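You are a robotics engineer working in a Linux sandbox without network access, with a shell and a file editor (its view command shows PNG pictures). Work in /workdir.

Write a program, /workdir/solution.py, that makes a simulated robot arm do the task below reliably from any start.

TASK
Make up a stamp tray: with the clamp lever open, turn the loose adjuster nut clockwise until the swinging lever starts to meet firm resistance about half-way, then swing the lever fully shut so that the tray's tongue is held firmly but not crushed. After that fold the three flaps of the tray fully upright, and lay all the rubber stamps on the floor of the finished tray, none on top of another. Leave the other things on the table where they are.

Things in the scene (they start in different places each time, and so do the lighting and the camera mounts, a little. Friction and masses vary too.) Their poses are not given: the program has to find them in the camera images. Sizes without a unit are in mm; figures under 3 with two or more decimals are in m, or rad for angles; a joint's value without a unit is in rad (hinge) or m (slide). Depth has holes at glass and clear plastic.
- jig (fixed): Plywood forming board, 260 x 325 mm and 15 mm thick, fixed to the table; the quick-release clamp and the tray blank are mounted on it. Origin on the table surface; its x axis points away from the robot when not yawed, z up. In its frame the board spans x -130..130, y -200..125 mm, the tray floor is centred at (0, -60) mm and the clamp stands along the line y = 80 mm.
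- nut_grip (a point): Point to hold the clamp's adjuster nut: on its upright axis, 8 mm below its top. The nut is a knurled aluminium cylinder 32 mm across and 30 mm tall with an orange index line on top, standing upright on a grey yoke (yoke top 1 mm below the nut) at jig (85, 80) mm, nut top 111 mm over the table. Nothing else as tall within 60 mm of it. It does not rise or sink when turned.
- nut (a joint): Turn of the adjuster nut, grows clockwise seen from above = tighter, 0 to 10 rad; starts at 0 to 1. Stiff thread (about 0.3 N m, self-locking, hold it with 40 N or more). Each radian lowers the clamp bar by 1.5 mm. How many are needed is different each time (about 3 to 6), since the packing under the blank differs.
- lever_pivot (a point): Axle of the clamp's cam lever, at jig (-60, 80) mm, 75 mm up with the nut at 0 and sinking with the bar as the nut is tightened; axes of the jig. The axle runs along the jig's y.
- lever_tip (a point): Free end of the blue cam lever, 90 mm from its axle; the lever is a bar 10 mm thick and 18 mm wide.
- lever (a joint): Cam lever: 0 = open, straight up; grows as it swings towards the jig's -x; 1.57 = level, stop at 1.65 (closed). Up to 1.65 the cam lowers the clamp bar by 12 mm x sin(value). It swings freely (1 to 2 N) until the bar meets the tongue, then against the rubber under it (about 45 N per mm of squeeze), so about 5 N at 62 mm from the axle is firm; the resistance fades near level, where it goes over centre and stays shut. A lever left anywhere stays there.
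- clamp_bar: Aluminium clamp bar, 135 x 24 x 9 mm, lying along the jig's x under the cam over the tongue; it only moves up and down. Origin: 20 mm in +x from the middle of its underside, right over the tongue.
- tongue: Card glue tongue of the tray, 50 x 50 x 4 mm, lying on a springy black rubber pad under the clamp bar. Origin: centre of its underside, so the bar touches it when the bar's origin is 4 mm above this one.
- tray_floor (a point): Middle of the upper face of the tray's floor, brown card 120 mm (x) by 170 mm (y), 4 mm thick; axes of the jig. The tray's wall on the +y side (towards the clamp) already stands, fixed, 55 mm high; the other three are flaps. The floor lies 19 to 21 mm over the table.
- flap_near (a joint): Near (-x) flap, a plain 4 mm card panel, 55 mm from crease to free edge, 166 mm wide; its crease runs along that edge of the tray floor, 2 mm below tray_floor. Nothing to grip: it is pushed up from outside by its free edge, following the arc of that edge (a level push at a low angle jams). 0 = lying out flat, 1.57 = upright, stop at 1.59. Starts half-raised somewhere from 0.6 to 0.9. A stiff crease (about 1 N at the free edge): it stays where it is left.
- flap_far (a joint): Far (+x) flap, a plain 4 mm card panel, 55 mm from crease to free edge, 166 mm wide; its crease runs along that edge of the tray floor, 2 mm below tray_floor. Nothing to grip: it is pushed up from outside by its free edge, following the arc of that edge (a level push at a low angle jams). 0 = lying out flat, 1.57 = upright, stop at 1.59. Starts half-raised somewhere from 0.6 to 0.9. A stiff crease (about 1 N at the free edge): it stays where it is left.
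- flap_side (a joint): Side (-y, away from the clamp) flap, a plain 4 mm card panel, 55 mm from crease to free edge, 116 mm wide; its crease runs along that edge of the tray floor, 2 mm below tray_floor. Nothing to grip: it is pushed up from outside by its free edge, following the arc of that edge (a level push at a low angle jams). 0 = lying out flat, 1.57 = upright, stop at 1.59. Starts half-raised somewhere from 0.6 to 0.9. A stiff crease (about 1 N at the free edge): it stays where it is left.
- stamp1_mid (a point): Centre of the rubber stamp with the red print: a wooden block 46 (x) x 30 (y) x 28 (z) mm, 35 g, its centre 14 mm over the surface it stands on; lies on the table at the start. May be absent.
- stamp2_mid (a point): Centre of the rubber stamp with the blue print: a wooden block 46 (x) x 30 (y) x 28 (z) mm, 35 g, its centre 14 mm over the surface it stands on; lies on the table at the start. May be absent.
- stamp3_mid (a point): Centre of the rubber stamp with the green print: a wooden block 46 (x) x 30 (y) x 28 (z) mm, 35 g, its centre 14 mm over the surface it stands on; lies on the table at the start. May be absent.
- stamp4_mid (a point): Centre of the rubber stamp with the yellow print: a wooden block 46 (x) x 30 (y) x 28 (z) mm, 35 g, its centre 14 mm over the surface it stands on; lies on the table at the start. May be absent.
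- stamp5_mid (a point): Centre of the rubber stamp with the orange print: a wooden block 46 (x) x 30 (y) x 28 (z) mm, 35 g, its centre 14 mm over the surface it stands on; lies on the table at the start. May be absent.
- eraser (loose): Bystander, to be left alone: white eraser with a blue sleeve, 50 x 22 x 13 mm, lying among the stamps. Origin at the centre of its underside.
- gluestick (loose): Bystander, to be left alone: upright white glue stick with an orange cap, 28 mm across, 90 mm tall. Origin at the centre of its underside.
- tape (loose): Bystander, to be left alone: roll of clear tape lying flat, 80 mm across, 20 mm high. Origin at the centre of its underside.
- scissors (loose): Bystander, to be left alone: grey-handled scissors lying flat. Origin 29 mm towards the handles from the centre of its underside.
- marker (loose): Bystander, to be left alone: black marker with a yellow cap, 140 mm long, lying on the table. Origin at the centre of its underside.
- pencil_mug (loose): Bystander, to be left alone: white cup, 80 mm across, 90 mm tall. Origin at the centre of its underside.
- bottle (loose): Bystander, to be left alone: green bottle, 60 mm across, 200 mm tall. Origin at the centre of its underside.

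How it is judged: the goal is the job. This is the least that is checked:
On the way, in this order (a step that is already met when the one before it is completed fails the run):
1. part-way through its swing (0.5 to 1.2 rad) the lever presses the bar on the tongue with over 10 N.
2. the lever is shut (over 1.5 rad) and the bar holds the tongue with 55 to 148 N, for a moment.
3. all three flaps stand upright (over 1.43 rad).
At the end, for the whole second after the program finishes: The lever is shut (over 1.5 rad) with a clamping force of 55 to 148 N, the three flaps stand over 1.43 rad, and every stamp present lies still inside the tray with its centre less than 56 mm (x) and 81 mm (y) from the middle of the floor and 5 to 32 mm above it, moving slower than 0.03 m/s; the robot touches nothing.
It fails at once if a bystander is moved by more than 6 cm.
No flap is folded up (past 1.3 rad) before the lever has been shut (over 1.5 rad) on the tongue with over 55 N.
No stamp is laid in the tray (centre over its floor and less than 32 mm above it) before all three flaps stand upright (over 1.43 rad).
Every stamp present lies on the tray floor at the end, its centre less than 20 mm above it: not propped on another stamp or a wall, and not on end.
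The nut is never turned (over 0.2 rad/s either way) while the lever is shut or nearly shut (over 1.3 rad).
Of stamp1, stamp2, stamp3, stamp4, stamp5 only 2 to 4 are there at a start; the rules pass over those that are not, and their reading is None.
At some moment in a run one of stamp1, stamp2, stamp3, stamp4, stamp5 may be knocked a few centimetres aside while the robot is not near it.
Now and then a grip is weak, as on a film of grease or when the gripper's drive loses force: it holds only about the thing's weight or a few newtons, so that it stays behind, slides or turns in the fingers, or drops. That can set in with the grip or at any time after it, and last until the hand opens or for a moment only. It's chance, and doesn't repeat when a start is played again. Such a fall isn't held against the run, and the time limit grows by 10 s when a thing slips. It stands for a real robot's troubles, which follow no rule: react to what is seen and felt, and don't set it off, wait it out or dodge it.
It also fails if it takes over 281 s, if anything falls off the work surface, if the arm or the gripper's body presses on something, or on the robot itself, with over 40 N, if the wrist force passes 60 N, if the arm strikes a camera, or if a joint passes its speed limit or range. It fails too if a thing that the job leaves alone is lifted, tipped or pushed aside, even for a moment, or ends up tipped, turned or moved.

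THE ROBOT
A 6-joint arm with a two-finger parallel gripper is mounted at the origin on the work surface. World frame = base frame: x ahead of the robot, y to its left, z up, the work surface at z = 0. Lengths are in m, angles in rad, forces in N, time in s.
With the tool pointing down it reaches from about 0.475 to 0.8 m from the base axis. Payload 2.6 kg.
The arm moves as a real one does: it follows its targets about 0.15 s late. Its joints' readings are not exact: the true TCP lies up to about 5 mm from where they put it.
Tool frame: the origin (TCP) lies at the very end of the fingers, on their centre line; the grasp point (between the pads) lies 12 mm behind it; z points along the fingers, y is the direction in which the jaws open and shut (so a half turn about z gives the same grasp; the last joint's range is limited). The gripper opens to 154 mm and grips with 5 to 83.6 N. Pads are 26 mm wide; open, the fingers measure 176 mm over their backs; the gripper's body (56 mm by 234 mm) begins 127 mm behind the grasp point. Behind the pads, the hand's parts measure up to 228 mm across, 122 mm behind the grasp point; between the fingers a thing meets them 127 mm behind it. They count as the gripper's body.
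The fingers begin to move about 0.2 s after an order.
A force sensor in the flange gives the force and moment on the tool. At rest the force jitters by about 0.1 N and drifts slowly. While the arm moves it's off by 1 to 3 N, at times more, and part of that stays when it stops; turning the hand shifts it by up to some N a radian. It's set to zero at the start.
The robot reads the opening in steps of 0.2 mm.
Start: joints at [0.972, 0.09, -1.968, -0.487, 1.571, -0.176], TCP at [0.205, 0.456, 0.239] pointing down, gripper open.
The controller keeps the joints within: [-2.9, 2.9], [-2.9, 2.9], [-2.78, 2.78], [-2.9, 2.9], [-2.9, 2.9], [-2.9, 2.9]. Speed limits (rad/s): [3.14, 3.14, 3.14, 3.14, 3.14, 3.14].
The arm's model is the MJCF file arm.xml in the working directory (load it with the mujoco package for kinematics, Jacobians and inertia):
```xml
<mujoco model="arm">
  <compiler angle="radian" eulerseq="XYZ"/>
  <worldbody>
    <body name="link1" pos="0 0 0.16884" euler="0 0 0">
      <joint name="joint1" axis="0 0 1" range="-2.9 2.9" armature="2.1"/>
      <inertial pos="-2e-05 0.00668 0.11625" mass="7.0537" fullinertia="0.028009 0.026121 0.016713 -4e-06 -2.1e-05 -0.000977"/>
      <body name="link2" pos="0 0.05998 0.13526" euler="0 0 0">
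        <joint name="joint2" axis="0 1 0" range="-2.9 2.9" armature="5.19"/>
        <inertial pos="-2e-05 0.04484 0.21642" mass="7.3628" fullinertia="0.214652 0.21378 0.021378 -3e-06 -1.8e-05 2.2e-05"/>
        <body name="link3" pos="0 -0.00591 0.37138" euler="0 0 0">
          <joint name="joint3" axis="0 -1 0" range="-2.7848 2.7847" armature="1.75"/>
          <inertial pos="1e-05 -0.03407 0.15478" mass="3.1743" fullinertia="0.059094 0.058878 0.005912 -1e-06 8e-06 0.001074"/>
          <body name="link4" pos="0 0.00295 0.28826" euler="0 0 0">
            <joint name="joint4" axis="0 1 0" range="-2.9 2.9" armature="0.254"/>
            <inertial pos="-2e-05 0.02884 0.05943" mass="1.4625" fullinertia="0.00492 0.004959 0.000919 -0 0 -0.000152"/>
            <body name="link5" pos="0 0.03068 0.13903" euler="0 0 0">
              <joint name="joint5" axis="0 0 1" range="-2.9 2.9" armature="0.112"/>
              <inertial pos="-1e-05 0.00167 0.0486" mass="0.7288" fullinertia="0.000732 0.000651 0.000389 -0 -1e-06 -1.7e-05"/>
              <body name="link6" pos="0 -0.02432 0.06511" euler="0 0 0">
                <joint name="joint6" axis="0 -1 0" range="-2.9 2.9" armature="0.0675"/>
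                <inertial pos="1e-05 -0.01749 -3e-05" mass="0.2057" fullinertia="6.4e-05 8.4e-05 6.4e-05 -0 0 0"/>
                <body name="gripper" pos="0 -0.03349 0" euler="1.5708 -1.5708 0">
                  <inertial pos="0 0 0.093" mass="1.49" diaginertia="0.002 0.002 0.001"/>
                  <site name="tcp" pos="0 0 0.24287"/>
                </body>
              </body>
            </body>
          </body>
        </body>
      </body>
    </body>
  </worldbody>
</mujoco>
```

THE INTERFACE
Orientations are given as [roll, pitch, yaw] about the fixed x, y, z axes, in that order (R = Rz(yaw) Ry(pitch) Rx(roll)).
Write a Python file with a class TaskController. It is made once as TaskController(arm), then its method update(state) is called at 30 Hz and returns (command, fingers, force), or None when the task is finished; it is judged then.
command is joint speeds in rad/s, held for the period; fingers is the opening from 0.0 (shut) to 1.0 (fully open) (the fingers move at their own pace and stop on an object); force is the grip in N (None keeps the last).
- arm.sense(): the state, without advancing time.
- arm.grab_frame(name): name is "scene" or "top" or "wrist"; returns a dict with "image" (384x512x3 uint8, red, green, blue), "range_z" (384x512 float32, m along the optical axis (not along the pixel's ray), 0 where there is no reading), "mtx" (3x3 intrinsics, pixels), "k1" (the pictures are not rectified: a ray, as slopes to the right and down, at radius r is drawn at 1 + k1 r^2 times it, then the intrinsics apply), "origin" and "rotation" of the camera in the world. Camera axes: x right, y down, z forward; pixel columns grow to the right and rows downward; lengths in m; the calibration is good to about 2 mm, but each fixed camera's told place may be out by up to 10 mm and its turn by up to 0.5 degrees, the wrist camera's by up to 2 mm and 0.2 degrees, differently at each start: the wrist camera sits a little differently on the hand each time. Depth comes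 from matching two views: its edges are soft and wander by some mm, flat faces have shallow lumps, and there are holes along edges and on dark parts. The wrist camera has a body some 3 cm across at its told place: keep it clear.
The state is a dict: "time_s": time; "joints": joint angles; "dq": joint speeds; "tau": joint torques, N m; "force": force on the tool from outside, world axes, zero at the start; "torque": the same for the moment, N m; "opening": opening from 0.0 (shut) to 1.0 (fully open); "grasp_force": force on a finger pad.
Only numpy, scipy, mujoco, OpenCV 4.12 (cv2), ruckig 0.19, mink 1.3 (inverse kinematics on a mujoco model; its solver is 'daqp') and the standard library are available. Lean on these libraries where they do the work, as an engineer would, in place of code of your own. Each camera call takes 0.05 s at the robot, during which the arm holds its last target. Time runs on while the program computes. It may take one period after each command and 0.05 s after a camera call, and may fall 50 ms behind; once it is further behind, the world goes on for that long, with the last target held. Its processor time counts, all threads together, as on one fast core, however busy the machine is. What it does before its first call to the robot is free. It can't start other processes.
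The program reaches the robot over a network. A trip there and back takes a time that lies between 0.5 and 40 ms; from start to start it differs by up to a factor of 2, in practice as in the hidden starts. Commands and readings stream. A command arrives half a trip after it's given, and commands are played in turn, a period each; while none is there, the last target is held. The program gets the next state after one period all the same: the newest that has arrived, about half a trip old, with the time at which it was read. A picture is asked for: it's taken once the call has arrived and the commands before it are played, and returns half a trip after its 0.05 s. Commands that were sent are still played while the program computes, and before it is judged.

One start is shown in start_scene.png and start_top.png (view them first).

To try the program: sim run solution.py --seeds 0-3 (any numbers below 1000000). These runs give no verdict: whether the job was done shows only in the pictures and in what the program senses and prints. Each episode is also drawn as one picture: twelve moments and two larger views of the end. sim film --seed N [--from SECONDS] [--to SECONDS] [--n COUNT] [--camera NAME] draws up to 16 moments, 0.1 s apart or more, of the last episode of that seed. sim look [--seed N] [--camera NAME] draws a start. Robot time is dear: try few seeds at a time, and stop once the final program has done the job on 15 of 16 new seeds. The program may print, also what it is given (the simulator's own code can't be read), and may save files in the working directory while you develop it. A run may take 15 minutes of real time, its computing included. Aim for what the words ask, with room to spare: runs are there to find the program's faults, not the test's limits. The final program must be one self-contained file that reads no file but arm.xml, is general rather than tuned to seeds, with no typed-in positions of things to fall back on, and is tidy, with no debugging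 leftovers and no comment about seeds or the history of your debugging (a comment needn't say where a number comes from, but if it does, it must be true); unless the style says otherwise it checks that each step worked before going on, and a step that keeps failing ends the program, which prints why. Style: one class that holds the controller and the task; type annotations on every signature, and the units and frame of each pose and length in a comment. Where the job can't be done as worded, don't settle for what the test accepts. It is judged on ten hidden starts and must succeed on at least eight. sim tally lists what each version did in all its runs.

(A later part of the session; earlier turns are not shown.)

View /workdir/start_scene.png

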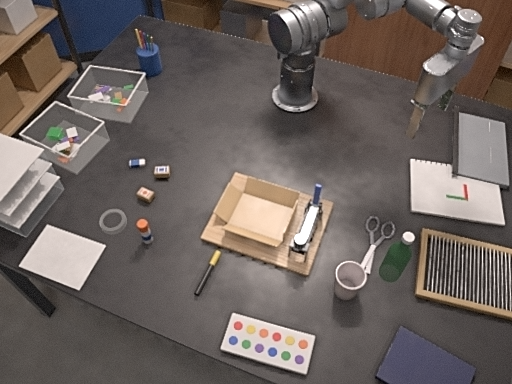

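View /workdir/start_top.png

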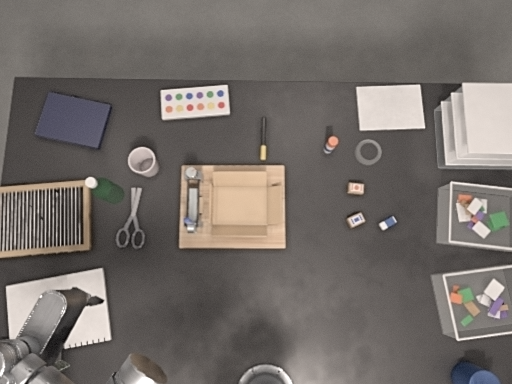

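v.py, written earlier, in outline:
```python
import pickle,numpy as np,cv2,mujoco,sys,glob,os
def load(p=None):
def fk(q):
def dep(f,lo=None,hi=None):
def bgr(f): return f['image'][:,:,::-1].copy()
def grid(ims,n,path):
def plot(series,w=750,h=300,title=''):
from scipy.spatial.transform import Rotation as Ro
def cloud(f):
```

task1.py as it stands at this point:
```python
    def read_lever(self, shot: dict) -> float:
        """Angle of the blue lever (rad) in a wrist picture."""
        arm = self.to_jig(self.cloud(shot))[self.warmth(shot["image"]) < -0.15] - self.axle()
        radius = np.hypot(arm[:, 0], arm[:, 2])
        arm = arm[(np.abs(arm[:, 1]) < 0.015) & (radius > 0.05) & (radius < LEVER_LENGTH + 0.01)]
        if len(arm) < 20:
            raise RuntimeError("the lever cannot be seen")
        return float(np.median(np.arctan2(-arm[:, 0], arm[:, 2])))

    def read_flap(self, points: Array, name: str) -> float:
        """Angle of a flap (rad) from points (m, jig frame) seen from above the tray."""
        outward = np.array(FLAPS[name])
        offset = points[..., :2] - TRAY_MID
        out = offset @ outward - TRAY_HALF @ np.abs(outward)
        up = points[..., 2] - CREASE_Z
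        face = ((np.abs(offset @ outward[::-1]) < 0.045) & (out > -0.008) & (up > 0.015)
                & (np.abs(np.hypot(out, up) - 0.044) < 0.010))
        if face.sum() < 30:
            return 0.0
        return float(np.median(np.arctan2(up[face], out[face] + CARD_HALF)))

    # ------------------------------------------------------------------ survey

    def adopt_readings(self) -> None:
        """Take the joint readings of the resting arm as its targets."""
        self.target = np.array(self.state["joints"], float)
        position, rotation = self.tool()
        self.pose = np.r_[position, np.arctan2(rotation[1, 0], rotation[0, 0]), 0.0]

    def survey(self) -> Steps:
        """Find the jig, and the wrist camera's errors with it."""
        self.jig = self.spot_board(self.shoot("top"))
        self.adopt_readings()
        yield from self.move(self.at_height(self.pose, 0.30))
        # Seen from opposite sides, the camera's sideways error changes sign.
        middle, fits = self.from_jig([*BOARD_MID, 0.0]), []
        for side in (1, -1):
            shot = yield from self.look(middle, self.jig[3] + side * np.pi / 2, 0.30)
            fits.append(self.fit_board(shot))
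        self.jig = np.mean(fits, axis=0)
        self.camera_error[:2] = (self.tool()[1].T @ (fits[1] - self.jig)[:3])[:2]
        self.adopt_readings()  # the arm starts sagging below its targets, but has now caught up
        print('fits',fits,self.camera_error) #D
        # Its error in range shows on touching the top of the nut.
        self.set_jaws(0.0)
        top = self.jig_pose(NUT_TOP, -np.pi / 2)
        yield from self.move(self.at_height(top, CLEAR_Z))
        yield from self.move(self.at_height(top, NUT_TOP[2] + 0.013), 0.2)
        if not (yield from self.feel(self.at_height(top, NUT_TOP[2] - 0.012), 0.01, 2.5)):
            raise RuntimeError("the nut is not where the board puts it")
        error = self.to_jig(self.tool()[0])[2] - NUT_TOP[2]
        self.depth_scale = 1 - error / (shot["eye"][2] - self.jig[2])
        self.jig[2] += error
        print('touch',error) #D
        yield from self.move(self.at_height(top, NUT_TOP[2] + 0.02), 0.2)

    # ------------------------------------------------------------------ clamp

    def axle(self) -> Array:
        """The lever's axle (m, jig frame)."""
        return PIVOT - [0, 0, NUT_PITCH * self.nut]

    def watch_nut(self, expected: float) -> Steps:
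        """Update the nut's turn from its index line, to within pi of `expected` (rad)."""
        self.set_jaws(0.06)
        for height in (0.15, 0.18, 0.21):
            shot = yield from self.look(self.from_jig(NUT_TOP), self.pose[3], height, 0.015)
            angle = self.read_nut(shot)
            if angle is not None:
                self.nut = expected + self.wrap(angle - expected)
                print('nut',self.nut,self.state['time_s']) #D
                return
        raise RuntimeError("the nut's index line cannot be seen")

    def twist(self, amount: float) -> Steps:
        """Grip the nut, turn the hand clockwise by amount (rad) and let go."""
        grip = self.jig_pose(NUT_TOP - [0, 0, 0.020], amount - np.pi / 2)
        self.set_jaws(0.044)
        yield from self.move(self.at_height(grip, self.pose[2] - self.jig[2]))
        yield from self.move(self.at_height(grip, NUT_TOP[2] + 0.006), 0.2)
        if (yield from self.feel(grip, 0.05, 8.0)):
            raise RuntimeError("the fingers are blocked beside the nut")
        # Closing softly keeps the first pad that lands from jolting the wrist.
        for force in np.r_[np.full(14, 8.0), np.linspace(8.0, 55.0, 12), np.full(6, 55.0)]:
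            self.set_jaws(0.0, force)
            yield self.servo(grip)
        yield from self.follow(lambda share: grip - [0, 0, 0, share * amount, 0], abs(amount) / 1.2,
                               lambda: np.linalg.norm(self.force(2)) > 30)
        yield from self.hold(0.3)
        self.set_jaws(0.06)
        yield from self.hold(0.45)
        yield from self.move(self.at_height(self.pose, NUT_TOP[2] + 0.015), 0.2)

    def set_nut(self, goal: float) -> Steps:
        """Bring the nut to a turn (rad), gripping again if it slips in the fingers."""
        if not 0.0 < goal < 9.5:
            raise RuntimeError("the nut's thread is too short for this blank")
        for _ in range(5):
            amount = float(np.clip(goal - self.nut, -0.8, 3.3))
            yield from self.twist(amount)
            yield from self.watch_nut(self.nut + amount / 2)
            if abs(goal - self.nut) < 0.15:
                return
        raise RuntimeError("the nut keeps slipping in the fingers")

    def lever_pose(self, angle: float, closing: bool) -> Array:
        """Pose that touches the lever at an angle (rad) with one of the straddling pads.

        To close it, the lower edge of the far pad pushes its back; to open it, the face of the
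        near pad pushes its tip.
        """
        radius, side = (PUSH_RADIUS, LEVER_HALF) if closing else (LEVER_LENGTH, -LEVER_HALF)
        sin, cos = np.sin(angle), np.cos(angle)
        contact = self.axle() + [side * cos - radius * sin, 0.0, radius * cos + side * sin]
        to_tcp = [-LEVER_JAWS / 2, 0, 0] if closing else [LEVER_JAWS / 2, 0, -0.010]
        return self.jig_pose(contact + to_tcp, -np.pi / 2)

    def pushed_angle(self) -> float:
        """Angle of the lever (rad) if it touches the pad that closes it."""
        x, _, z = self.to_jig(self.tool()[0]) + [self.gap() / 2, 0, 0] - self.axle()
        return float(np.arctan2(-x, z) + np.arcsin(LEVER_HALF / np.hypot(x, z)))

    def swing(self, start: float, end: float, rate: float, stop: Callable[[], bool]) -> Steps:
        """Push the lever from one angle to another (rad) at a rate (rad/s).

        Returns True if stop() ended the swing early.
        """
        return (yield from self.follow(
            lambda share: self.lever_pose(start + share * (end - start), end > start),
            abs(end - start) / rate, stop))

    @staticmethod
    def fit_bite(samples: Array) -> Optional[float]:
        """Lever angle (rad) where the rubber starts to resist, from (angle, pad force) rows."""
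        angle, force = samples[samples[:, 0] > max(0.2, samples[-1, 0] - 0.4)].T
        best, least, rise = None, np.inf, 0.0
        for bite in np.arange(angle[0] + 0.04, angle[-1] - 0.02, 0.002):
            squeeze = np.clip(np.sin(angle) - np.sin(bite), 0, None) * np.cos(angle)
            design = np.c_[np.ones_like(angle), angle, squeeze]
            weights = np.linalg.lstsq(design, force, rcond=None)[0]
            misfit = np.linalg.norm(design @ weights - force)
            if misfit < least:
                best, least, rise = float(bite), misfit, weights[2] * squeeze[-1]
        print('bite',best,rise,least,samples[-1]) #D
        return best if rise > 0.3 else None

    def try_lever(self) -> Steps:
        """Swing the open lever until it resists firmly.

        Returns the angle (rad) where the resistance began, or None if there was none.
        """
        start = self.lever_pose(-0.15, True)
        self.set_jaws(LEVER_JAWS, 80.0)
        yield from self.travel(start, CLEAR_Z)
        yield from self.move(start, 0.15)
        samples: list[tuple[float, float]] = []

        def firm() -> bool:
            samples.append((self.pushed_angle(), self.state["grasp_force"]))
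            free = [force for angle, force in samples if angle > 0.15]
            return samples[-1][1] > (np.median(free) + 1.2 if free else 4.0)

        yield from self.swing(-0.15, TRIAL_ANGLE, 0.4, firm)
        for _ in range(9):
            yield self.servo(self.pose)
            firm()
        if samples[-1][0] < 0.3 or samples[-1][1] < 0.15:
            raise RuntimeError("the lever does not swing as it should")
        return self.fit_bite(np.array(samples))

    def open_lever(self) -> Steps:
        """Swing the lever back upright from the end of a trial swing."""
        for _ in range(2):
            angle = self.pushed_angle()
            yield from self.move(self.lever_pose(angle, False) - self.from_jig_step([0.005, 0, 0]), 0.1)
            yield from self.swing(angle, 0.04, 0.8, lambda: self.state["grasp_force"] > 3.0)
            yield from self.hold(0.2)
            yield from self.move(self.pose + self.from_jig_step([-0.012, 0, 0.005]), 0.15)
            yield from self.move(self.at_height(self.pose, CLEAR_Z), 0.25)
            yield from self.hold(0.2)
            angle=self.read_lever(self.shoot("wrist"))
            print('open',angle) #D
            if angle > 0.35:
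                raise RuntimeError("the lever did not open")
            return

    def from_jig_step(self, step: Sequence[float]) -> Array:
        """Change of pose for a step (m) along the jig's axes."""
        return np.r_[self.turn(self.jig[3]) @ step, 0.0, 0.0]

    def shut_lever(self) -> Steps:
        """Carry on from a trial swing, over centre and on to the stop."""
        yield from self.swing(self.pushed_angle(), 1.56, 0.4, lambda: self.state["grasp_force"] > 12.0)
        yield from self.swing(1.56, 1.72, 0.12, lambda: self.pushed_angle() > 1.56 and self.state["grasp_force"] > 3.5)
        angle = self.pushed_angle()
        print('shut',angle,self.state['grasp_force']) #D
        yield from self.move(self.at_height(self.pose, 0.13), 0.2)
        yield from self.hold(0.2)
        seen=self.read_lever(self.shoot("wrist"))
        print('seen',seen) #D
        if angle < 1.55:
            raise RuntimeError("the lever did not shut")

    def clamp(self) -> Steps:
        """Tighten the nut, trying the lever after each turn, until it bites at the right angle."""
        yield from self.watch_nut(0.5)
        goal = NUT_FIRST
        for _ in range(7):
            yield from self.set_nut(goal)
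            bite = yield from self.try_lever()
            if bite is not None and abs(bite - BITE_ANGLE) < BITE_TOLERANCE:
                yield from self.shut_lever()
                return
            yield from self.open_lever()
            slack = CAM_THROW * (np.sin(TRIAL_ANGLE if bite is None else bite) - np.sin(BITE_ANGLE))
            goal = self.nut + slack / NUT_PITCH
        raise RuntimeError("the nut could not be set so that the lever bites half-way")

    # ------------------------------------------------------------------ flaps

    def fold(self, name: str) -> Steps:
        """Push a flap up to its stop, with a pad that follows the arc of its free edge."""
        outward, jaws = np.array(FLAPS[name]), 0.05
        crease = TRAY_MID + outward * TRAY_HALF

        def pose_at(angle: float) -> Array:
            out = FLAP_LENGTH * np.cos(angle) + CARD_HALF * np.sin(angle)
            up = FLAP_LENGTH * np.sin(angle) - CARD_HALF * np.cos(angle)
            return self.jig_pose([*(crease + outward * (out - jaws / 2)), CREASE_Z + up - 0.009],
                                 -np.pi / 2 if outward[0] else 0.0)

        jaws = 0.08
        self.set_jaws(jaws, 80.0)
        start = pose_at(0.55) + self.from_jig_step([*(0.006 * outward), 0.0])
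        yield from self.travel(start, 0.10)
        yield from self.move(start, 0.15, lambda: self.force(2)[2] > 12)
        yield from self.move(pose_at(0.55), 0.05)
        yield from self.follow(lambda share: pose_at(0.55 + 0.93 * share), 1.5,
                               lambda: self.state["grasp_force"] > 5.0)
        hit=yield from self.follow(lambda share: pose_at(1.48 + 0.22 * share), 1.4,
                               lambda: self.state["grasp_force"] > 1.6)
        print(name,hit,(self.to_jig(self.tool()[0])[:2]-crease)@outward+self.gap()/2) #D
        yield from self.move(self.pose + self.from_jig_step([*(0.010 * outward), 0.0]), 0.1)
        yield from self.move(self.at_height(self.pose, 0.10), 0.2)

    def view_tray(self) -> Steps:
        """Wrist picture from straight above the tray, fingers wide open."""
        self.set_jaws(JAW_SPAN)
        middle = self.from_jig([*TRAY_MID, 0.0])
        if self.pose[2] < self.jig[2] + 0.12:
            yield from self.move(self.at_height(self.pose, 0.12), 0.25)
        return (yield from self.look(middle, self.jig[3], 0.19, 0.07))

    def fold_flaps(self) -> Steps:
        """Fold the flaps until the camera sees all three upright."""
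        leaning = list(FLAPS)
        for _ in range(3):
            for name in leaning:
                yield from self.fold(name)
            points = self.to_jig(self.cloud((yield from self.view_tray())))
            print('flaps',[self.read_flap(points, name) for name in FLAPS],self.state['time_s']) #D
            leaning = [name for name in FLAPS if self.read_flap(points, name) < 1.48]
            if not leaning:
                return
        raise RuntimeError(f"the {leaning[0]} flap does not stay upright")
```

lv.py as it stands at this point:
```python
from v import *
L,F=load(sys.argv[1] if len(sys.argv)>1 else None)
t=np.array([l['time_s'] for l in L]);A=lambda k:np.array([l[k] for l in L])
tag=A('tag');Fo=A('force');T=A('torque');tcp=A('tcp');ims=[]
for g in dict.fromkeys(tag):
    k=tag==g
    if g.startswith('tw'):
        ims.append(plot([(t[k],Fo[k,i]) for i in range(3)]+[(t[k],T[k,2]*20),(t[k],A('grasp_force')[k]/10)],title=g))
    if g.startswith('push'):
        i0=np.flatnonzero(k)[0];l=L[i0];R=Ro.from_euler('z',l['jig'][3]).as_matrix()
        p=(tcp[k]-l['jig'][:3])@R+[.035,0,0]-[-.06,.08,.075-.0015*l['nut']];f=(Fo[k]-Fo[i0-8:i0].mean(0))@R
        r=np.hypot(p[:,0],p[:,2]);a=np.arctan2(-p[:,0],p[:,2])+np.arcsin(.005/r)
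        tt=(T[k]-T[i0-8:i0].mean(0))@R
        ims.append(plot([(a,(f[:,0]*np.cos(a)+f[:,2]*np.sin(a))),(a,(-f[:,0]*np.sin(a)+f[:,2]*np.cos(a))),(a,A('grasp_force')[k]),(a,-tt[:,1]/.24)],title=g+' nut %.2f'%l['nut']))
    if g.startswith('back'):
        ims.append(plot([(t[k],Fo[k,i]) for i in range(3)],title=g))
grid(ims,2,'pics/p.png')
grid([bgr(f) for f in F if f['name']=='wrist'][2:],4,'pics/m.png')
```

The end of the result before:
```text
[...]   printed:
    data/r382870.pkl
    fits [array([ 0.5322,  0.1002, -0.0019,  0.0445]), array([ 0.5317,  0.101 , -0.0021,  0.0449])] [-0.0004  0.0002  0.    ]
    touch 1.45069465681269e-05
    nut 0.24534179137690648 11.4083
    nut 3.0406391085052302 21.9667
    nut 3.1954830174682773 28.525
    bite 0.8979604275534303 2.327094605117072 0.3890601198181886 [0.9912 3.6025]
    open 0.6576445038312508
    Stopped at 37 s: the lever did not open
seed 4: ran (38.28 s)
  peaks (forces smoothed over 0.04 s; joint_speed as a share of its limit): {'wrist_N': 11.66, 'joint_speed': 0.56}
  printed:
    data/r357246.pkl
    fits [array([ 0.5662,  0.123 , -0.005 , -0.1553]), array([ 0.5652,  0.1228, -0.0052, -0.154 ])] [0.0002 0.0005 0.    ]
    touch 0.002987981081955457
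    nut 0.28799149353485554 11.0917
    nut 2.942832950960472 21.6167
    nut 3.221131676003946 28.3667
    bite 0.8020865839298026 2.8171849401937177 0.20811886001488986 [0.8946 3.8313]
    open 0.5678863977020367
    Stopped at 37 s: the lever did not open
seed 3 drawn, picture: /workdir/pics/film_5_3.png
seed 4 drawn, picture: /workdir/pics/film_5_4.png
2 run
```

```bash
cd /workdir; cat > tl.py <<'E'
from v import *
L,F=load(sys.argv[1]);t0,t1=map(float,sys.argv[2:4])
t=np.array([l['time_s'] for l in L]);A=lambda k:np.array([l[k] for l in L]);k=(t>t0)&(t<t1)
J=L[-1]['jig'];R=Ro.from_euler('z',J[3]).as_matrix()
p=(A('tcp')-J[:3])@R
grid([plot([(t[k],A('force')[k,i]) for i in range(3)]+[(t[k],A('torque')[k,2]*10)],1500,title='F'),plot([(t[k],A('grasp_force')[k].clip(0,float(sys.argv[4]) if len(sys.argv)>4 else 10))],1500,title='pad'),plot([(t[k],p[k,i]) for i in range(3)]+[(t[k],A('opening')[k]*.154)],1500,title='tcp,gap')],1,'pics/p.png')
last=''
for l in np.array(L)[k]:
    s='/'.join(l['stack'].split('/')[1:5])
    if s!=last: print('%.1f'%l['time_s'],s)
    last=s
E
python tl.py data/r357246.pkl 11 39 | tail -22
```

View /workdir/pics/p.png

```text
15.3 clamp/set_nut/twist
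16.4 clamp/set_nut/twist/follow
19.2 clamp/set_nut/twist/hold
20.0 clamp/set_nut/twist/move
20.6 clamp/set_nut/watch_nut/look
21.6 clamp/set_nut/twist/move
22.9 clamp/set_nut/twist/feel
24.2 clamp/set_nut/twist
25.3 clamp/set_nut/twist/follow
26.0 clamp/set_nut/twist/hold
26.7 clamp/set_nut/twist/move
27.4 clamp/set_nut/watch_nut/look
28.4 clamp/try_lever/travel/move
30.0 clamp/try_lever/move/follow
30.9 clamp/try_lever/swing/follow
33.8 clamp/try_lever
34.1 clamp/open_lever/move/follow
34.8 clamp/open_lever/swing/follow
35.3 clamp/open_lever/hold
35.5 clamp/open_lever/move/follow
36.7 clamp/open_lever/hold
36.9
```

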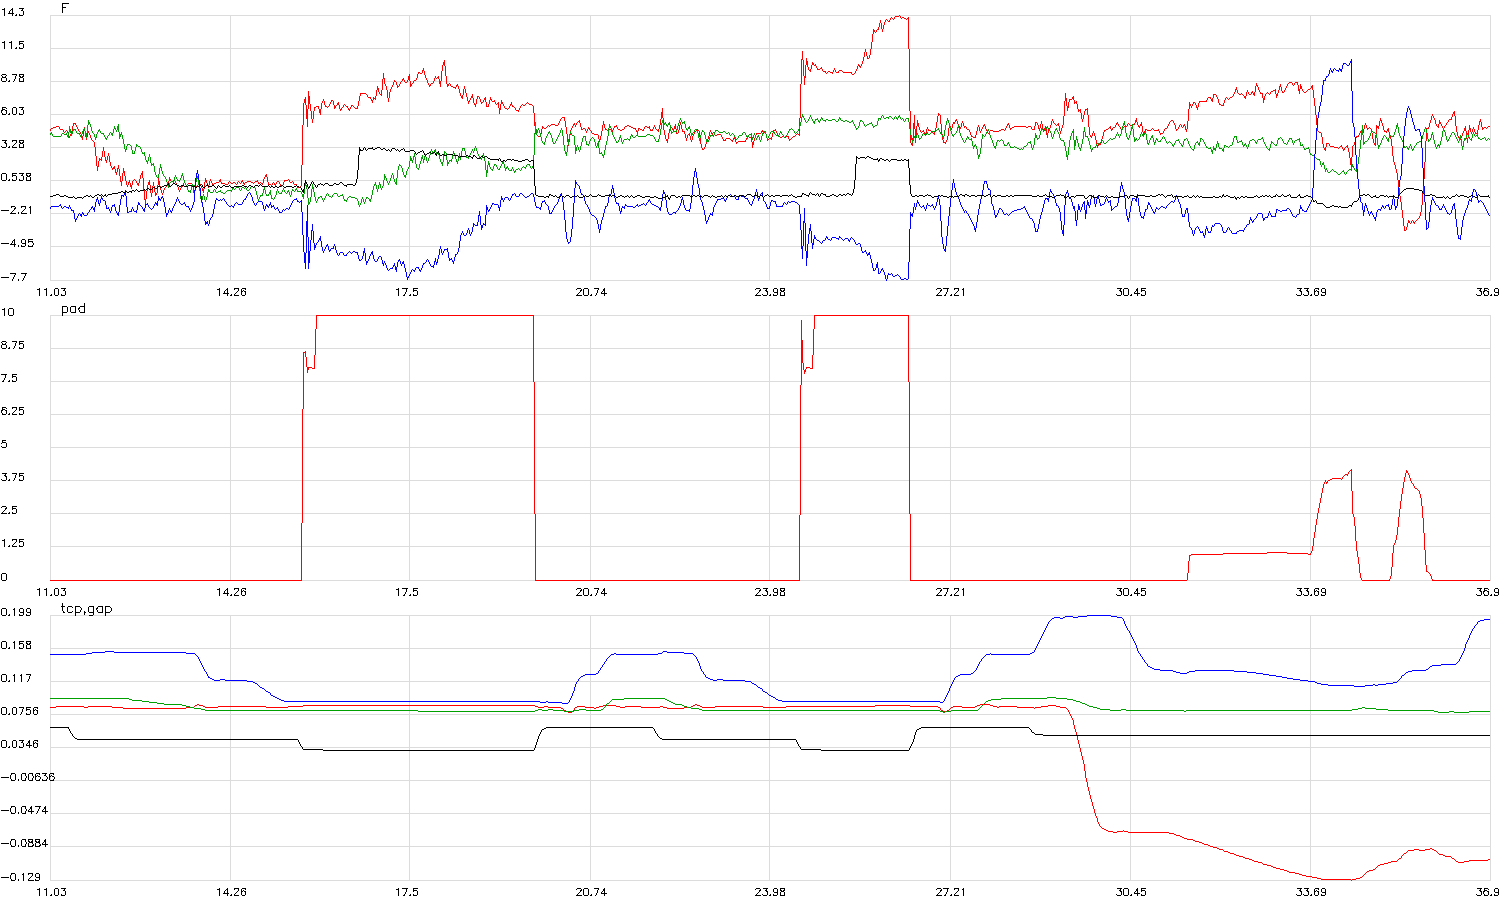

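```bash
cd /workdir; python - <<'E'
s=open('task1.py').read()
s=s.replace("[LEVER_JAWS / 2, 0, -0.010]","[LEVER_JAWS / 2, 0, -0.007 - 0.010 * angle]")
s=s.replace("""        near pad pushes its tip.
""","""        near pad pushes its tip, rising faster than the tip so that friction lifts and cannot jam.
""")
a=s.index("        for _ in range(2):\n            angle = self.pushed_angle()");b=s.index("    def from_jig_step")
s=s[:a]+'''        angle = self.pushed_angle()
        yield from self.move(self.pose + self.from_jig_step([0.006, 0, 0.003]), 0.1)
        yield from self.hold(0.2) #D
        print('sprung',angle,self.read_lever(self.shoot("wrist"))) #D
        yield from self.move(self.lever_pose(angle, False), 0.1)
        yield from self.swing(angle, 0.04, 0.8, lambda: self.state["grasp_force"] > 6.0)
        yield from self.hold(0.2)
        yield from self.move(self.pose + self.from_jig_step([-0.012, 0, 0.005]), 0.15)
        yield from self.move(self.at_height(self.pose, CLEAR_Z), 0.25)
        yield from self.hold(0.2)
        angle=self.read_lever(self.shoot("wrist"))
        print('open',angle) #D
        if angle > 0.35:
            raise RuntimeError("the lever did not open")

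'''+s[b:]
s=s.replace("CREASE_Z + up - 0.009]","CREASE_Z + up - below]").replace("""            return self.jig_pose([*(crease""","""            below = 0.016 - 0.009 * (angle - 0.55)  # sliding upwards, friction cannot jam the flap
            return self.jig_pose([*(crease""")
s=s.replace("""        for _ in range(5):
            amount =""","""        tolerance = 0.12 + 0.15 * abs(goal - self.nut)
        for _ in range(5):
            amount =""").replace("abs(goal - self.nut) < 0.15:","abs(goal - self.nut) < tolerance:")
open('task1.py','w').write(s)
E
cat core.py task1.py e3_body.py devwrap.py > e3.py; sim run e3.py --seeds 4-5
cat > lv.py <<'E'
from v import *
ims=[]
for n in sys.argv[1:]:
    L,F=load(n)
    t=np.array([l['time_s'] for l in L]);A=lambda k:np.array([l[k] for l in L])
    st=A('stack');sh=np.flatnonzero(['shut_lever/swing' in s for s in st]);i0=sh[0]
    while 'try_lever/move' not in st[i0]: i0-=1
    k=np.arange(i0,sh[-1]+4);l=L[i0];R=Ro.from_euler('z',l['jig'][3]).as_matrix()
    p=(A('tcp')[k]-l['jig'][:3])@R-[-.06,.08,.075-.0015*l['nut']];p[:,0]+=A('opening')[k]*.077
    f=(A('force')[k]-A('force')[i0+3:i0+12].mean(0))@R
    r=np.hypot(p[:,0],p[:,2]);a=np.arctan2(-p[:,0],p[:,2])+np.arcsin(.005/r)
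    tq=f[:,0]*p[:,2]-f[:,2]*p[:,0];g=A('grasp_force')[k]*2*.06
    base=np.median(g[(a>.4)&(a<.7)]);a0=a[np.flatnonzero(g<base+.01)[np.flatnonzero(a[g<base+.01]<1.2)[-1]]]
    ims.append(plot([(a,tq),(a,g),(a,base+6.48*np.clip(np.sin(a)-np.sin(a0),0,None)*np.cos(a))],1500,450,title='torque wrist / pad / model %.3f'%a0))
grid(ims,1,'pics/p.png')
E
python lv.py $(ls -t data/r*|head -2)
```

View /workdir/pics/p.png

```text
seed 4: ran (74.05 s)
  peaks (forces smoothed over 0.04 s; joint_speed as a share of its limit): {'wrist_N': 18.15, 'joint_speed': 0.61}
  printed:
    data/r357246.pkl
    fits [array([ 0.5662,  0.123 , -0.005 , -0.1553]), array([ 0.5652,  0.1228, -0.0052, -0.154 ])] [0.0002 0.0005 0.    ]
    touch 0.002987981081955457
    nut 0.28799149353485554 11.0917
    nut 2.942832950960472 21.6167
    bite 0.8438787978336673 2.4953919906178417 0.2674047786476063 [0.9366 3.5326]
    sprung 0.9365647702451733 0.8719363291227848
    open 0.04228509444119058
    nut 2.40224016780907 39.275
    bite 0.9537737397170147 1.998371431087937 0.31460840539318324 [1.0516 3.3029]
    shut 1.5606305128628677 4.832272015046328
    seen 1.5298146702815918
    far True 0.0005426420659182113
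    near True 0.0010889785540314015
    side True 0.00018698115619495553
    flaps [1.5632674613248188, 1.5773457444794752, 1.588559141524807] 70.55
seed 5: ran (57.1 s)
  peaks (forces smoothed over 0.04 s; joint_speed as a share of its limit): {'wrist_N': 19.28, 'joint_speed': 0.6}
  printed:
    data/r367400.pkl
    fits [array([ 0.5619,  0.1484, -0.0017, -0.0757]), array([ 0.559 ,  0.1449, -0.0019, -0.0756])] [0.0019 0.0013 0.    ]
    touch -0.00030724588346857373
    nut 0.0708570212543096 11.3833
    nut 3.1375150641376806 22.2083
    bite 0.9380732475290979 2.1661411530703205 0.28132678785220444 [1.0502 3.3934]
    shut 1.5625468093477126 4.497395247453824
    seen 1.5306983234019933
    far True 0.0003698327262595877
    near True 0.0012272315507660184
    side True 0.00026060714996398865
    flaps [1.5804986757911172, 1.5587633975634496, 1.591251512629568] 53.5667
seed 4 drawn, picture: /workdir/pics/film_7_4.png
seed 5 drawn, picture: /workdir/pics/film_7_5.png
2 run
```

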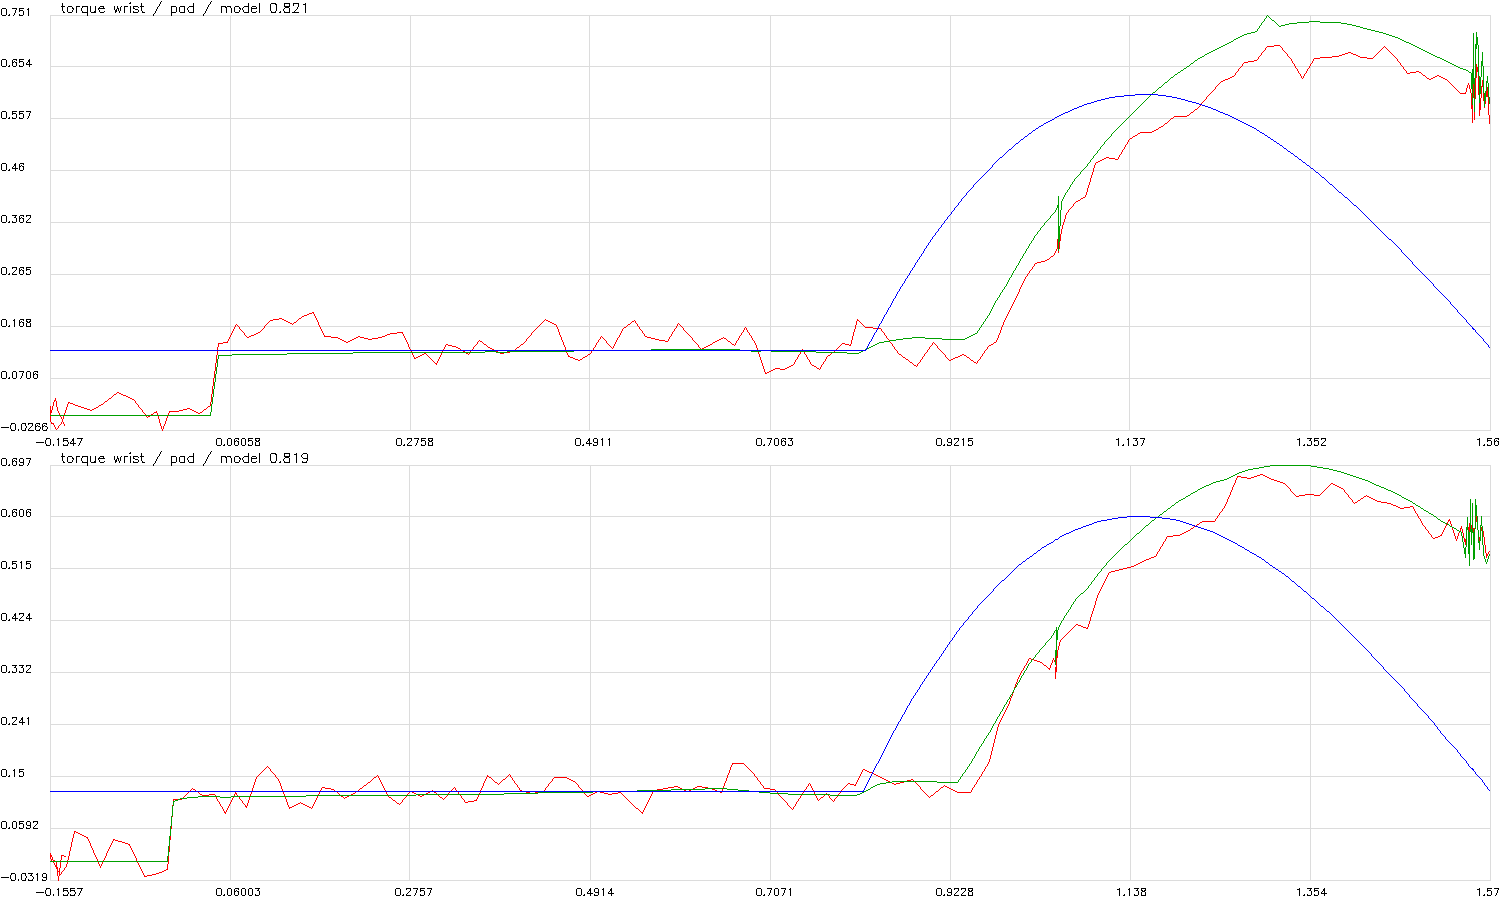

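```bash
cd /workdir; cat > lv.py <<'E'
from v import *
from scipy.optimize import least_squares
ims=[]
for n in sys.argv[1:]:
    L,F=load(n)
    t=np.array([l['time_s'] for l in L]);A=lambda k:np.array([l[k] for l in L])
    st=A('stack');sh=np.flatnonzero(['shut_lever/swing' in s for s in st]);i0=sh[0]
    while 'try_lever/move' not in st[i0]: i0-=1
    k=np.arange(i0,sh[-1]+4);l=L[i0];R=Ro.from_euler('z',l['jig'][3]).as_matrix()
    p=(A('tcp')[k]-l['jig'][:3])@R-[-.06,.08,.075-.0015*l['nut']];p[:,0]+=A('opening')[k]*.077
    f=(A('force')[k]-A('force')[i0+3:i0+12].mean(0))@R
    r=np.hypot(p[:,0],p[:,2]);a=np.arctan2(-p[:,0],p[:,2])+np.arcsin(.005/r)
    tq=f[:,0]*p[:,2]-f[:,2]*p[:,0];g=A('grasp_force')[k]*2*.06
    rad=-f[:,0]*np.sin(a)+f[:,2]*np.cos(a)
    M=lambda v,a:v[0]+v[1]*12*np.clip(np.sin(a)-np.sin(v[2]),0,None)*(.012*np.cos(a)+v[3]*1e-3)
    m=(a>.84)&(a<1.62)&(np.gradient(a)>.003)
    S=[]
    for y in (tq,g):
        v=least_squares(lambda v:M(v,a[m])-y[m],[.12,45,.95,4]).x;print(n,v,'F',v[1]*12*(1-np.sin(v[2])),'end',a[-1]);S.append((a,M(v,a)))
    ims.append(plot([(a,tq),(a,g)]+S+[(a,rad*.06)],1500,450,title='torque wrist / pad / model'))
grid(ims[:3],1,'pics/p.png')
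E
python lv.py $(ls -t data/r*|head -2)
cat > a.py <<'E'
from v import *
exec(open('core.py').read()+open('task1.py').read()+open('e3_body.py').read())
c=TaskController(None);ims=[]
for n in ('data/r357246.pkl','data/r367400.pkl'):
    L,F=load(n);c.jig=F[-1]['jig']
    for f in F[-3:]:
        z=c.to_jig(c.cloud(f))[...,2];im=cv2.applyColorMap(np.clip((np.nan_to_num(z)+.01)/.1*255,0,255).astype(np.uint8),cv2.COLORMAP_TURBO);im[np.isnan(z)]=0
        ims.append(np.vstack([bgr(f),im]))
grid(ims,3,'pics/m.png')
E
python a.py
```

View /workdir/pics/p.png

View /workdir/pics/m.png

```text
data/r357246.pkl [ 0.1105 31.6533  0.9626  6.9433] F 68.11940662900996 end 1.5672240786122074
data/r357246.pkl [ 0.1453 36.306   0.9587  5.9363] F 79.08866620388233 end 1.5672240786122074
data/r367400.pkl [ 0.1296 31.008   0.946   5.9087] F 70.29386991718381 end 1.5698288467987713
data/r367400.pkl [ 0.1395 37.6944  0.9433  4.6538] F 86.16326348949688 end 1.5698288467987713
```

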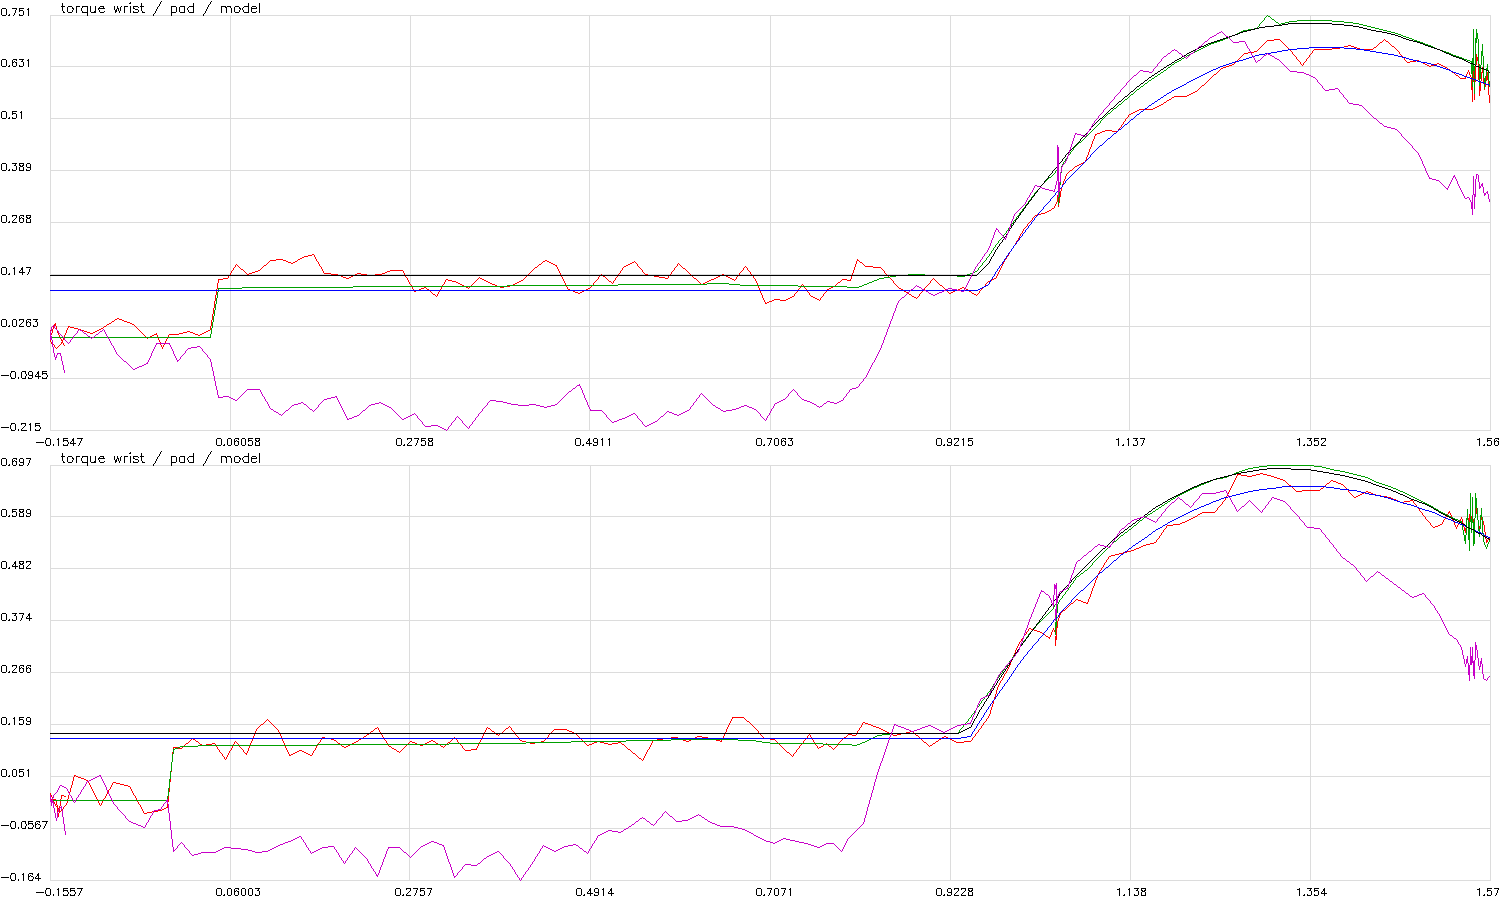

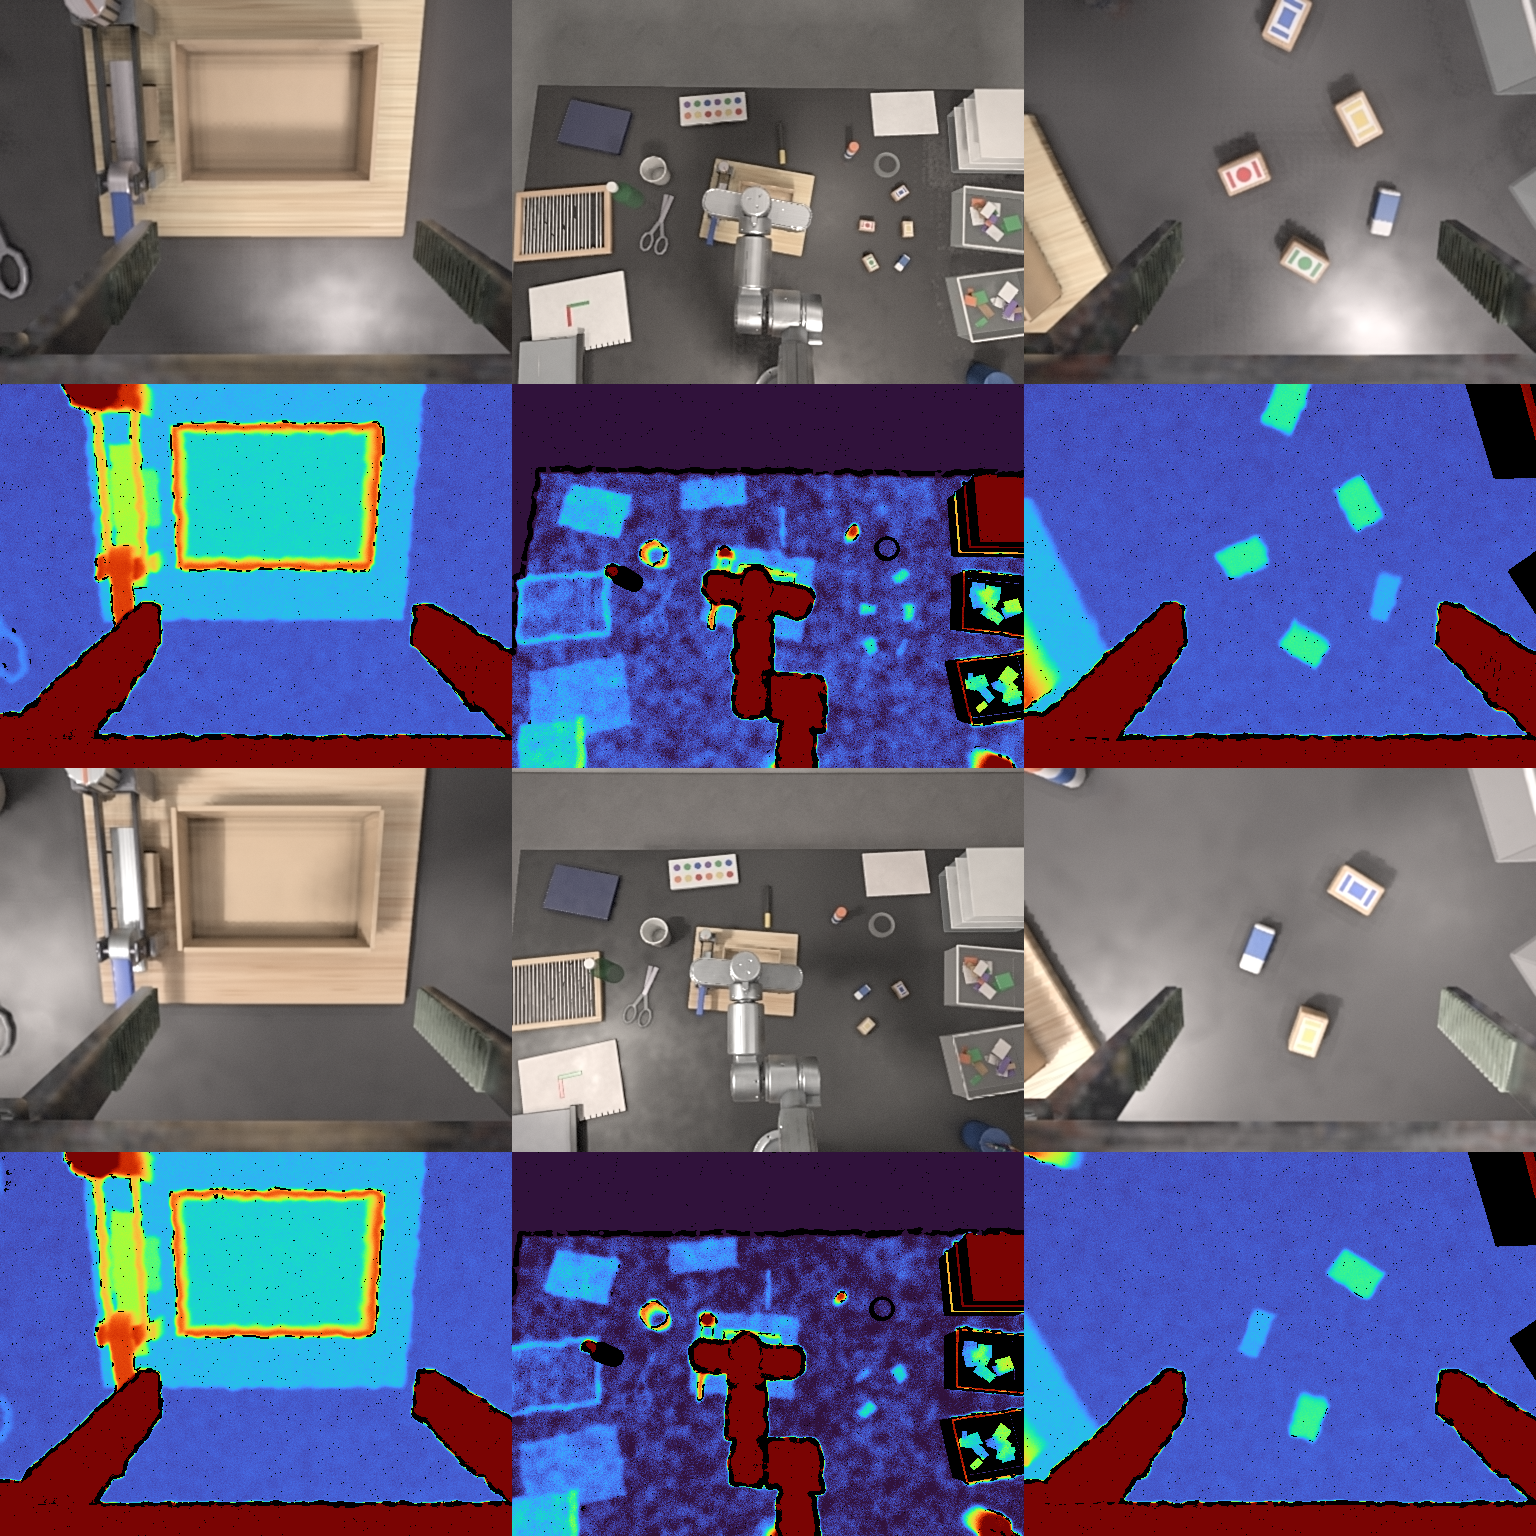

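```bash
cd /workdir; ls data; cat > a.py <<'E'
from v import *
exec(open('core.py').read()+open('task1.py').read()+open('e3_body.py').read())
c=TaskController(None);ims=[]
for n in sorted(glob.glob('data/r*'))[:4]:
    L,F=load(n);f=F[0];P=c.cloud(f).reshape(-1,3);k=np.isfinite(P[:,2])&(P[:,2]>-.03);P=P[k];col=bgr(f).reshape(-1,3)[k]
    o=np.argsort(P[:,2]);P=P[o];col=col[o]
    cm=cv2.applyColorMap(np.clip(P[:,2]/.2*255,0,255).astype(np.uint8),cv2.COLORMAP_TURBO)[:,0]
    ims.append(scat(-P[:,1],P[:,0],cm,(.1,.8),(.1,.9),700))
    for nm,m in (('paper',(P[:,0]>.63)&(P[:,1]<-.42)),('bin',(P[:,0]<.6)&(P[:,0]>.15)&(P[:,1]<-.45))):
        Q=P[m&(P[:,2]>.11)];print(n,nm,np.percentile(P[m,2],99.5),len(Q) and (Q[:,0].min(),Q[:,1].max()))
grid(ims,4,'pics/m.png')
E
python a.py
```

View /workdir/pics/m.png

```text
e1_370306.pkl
r357246.pkl
r367400.pkl
r370306.pkl
r382870.pkl
data/r357246.pkl paper 0.19026985080764897 (np.float64(0.6659253102265728), np.float64(-0.5315870061323598))
data/r357246.pkl bin 0.08775881590588197 0
data/r367400.pkl paper 0.1888799917348497 (np.float64(0.6710605174035538), np.float64(-0.5369702832101504))
data/r367400.pkl bin 0.08353486974455052 0
data/r370306.pkl paper 0.20351285080796588 (np.float64(0.6853046720496796), np.float64(-0.5312661433888011))
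data/r370306.pkl bin 0.0975177016516522 0
data/r382870.pkl paper 0.20519405527254364 (np.float64(0.6775103054345778), np.float64(-0.539995060162504))
data/r382870.pkl bin 0.09978176154859913 0
```

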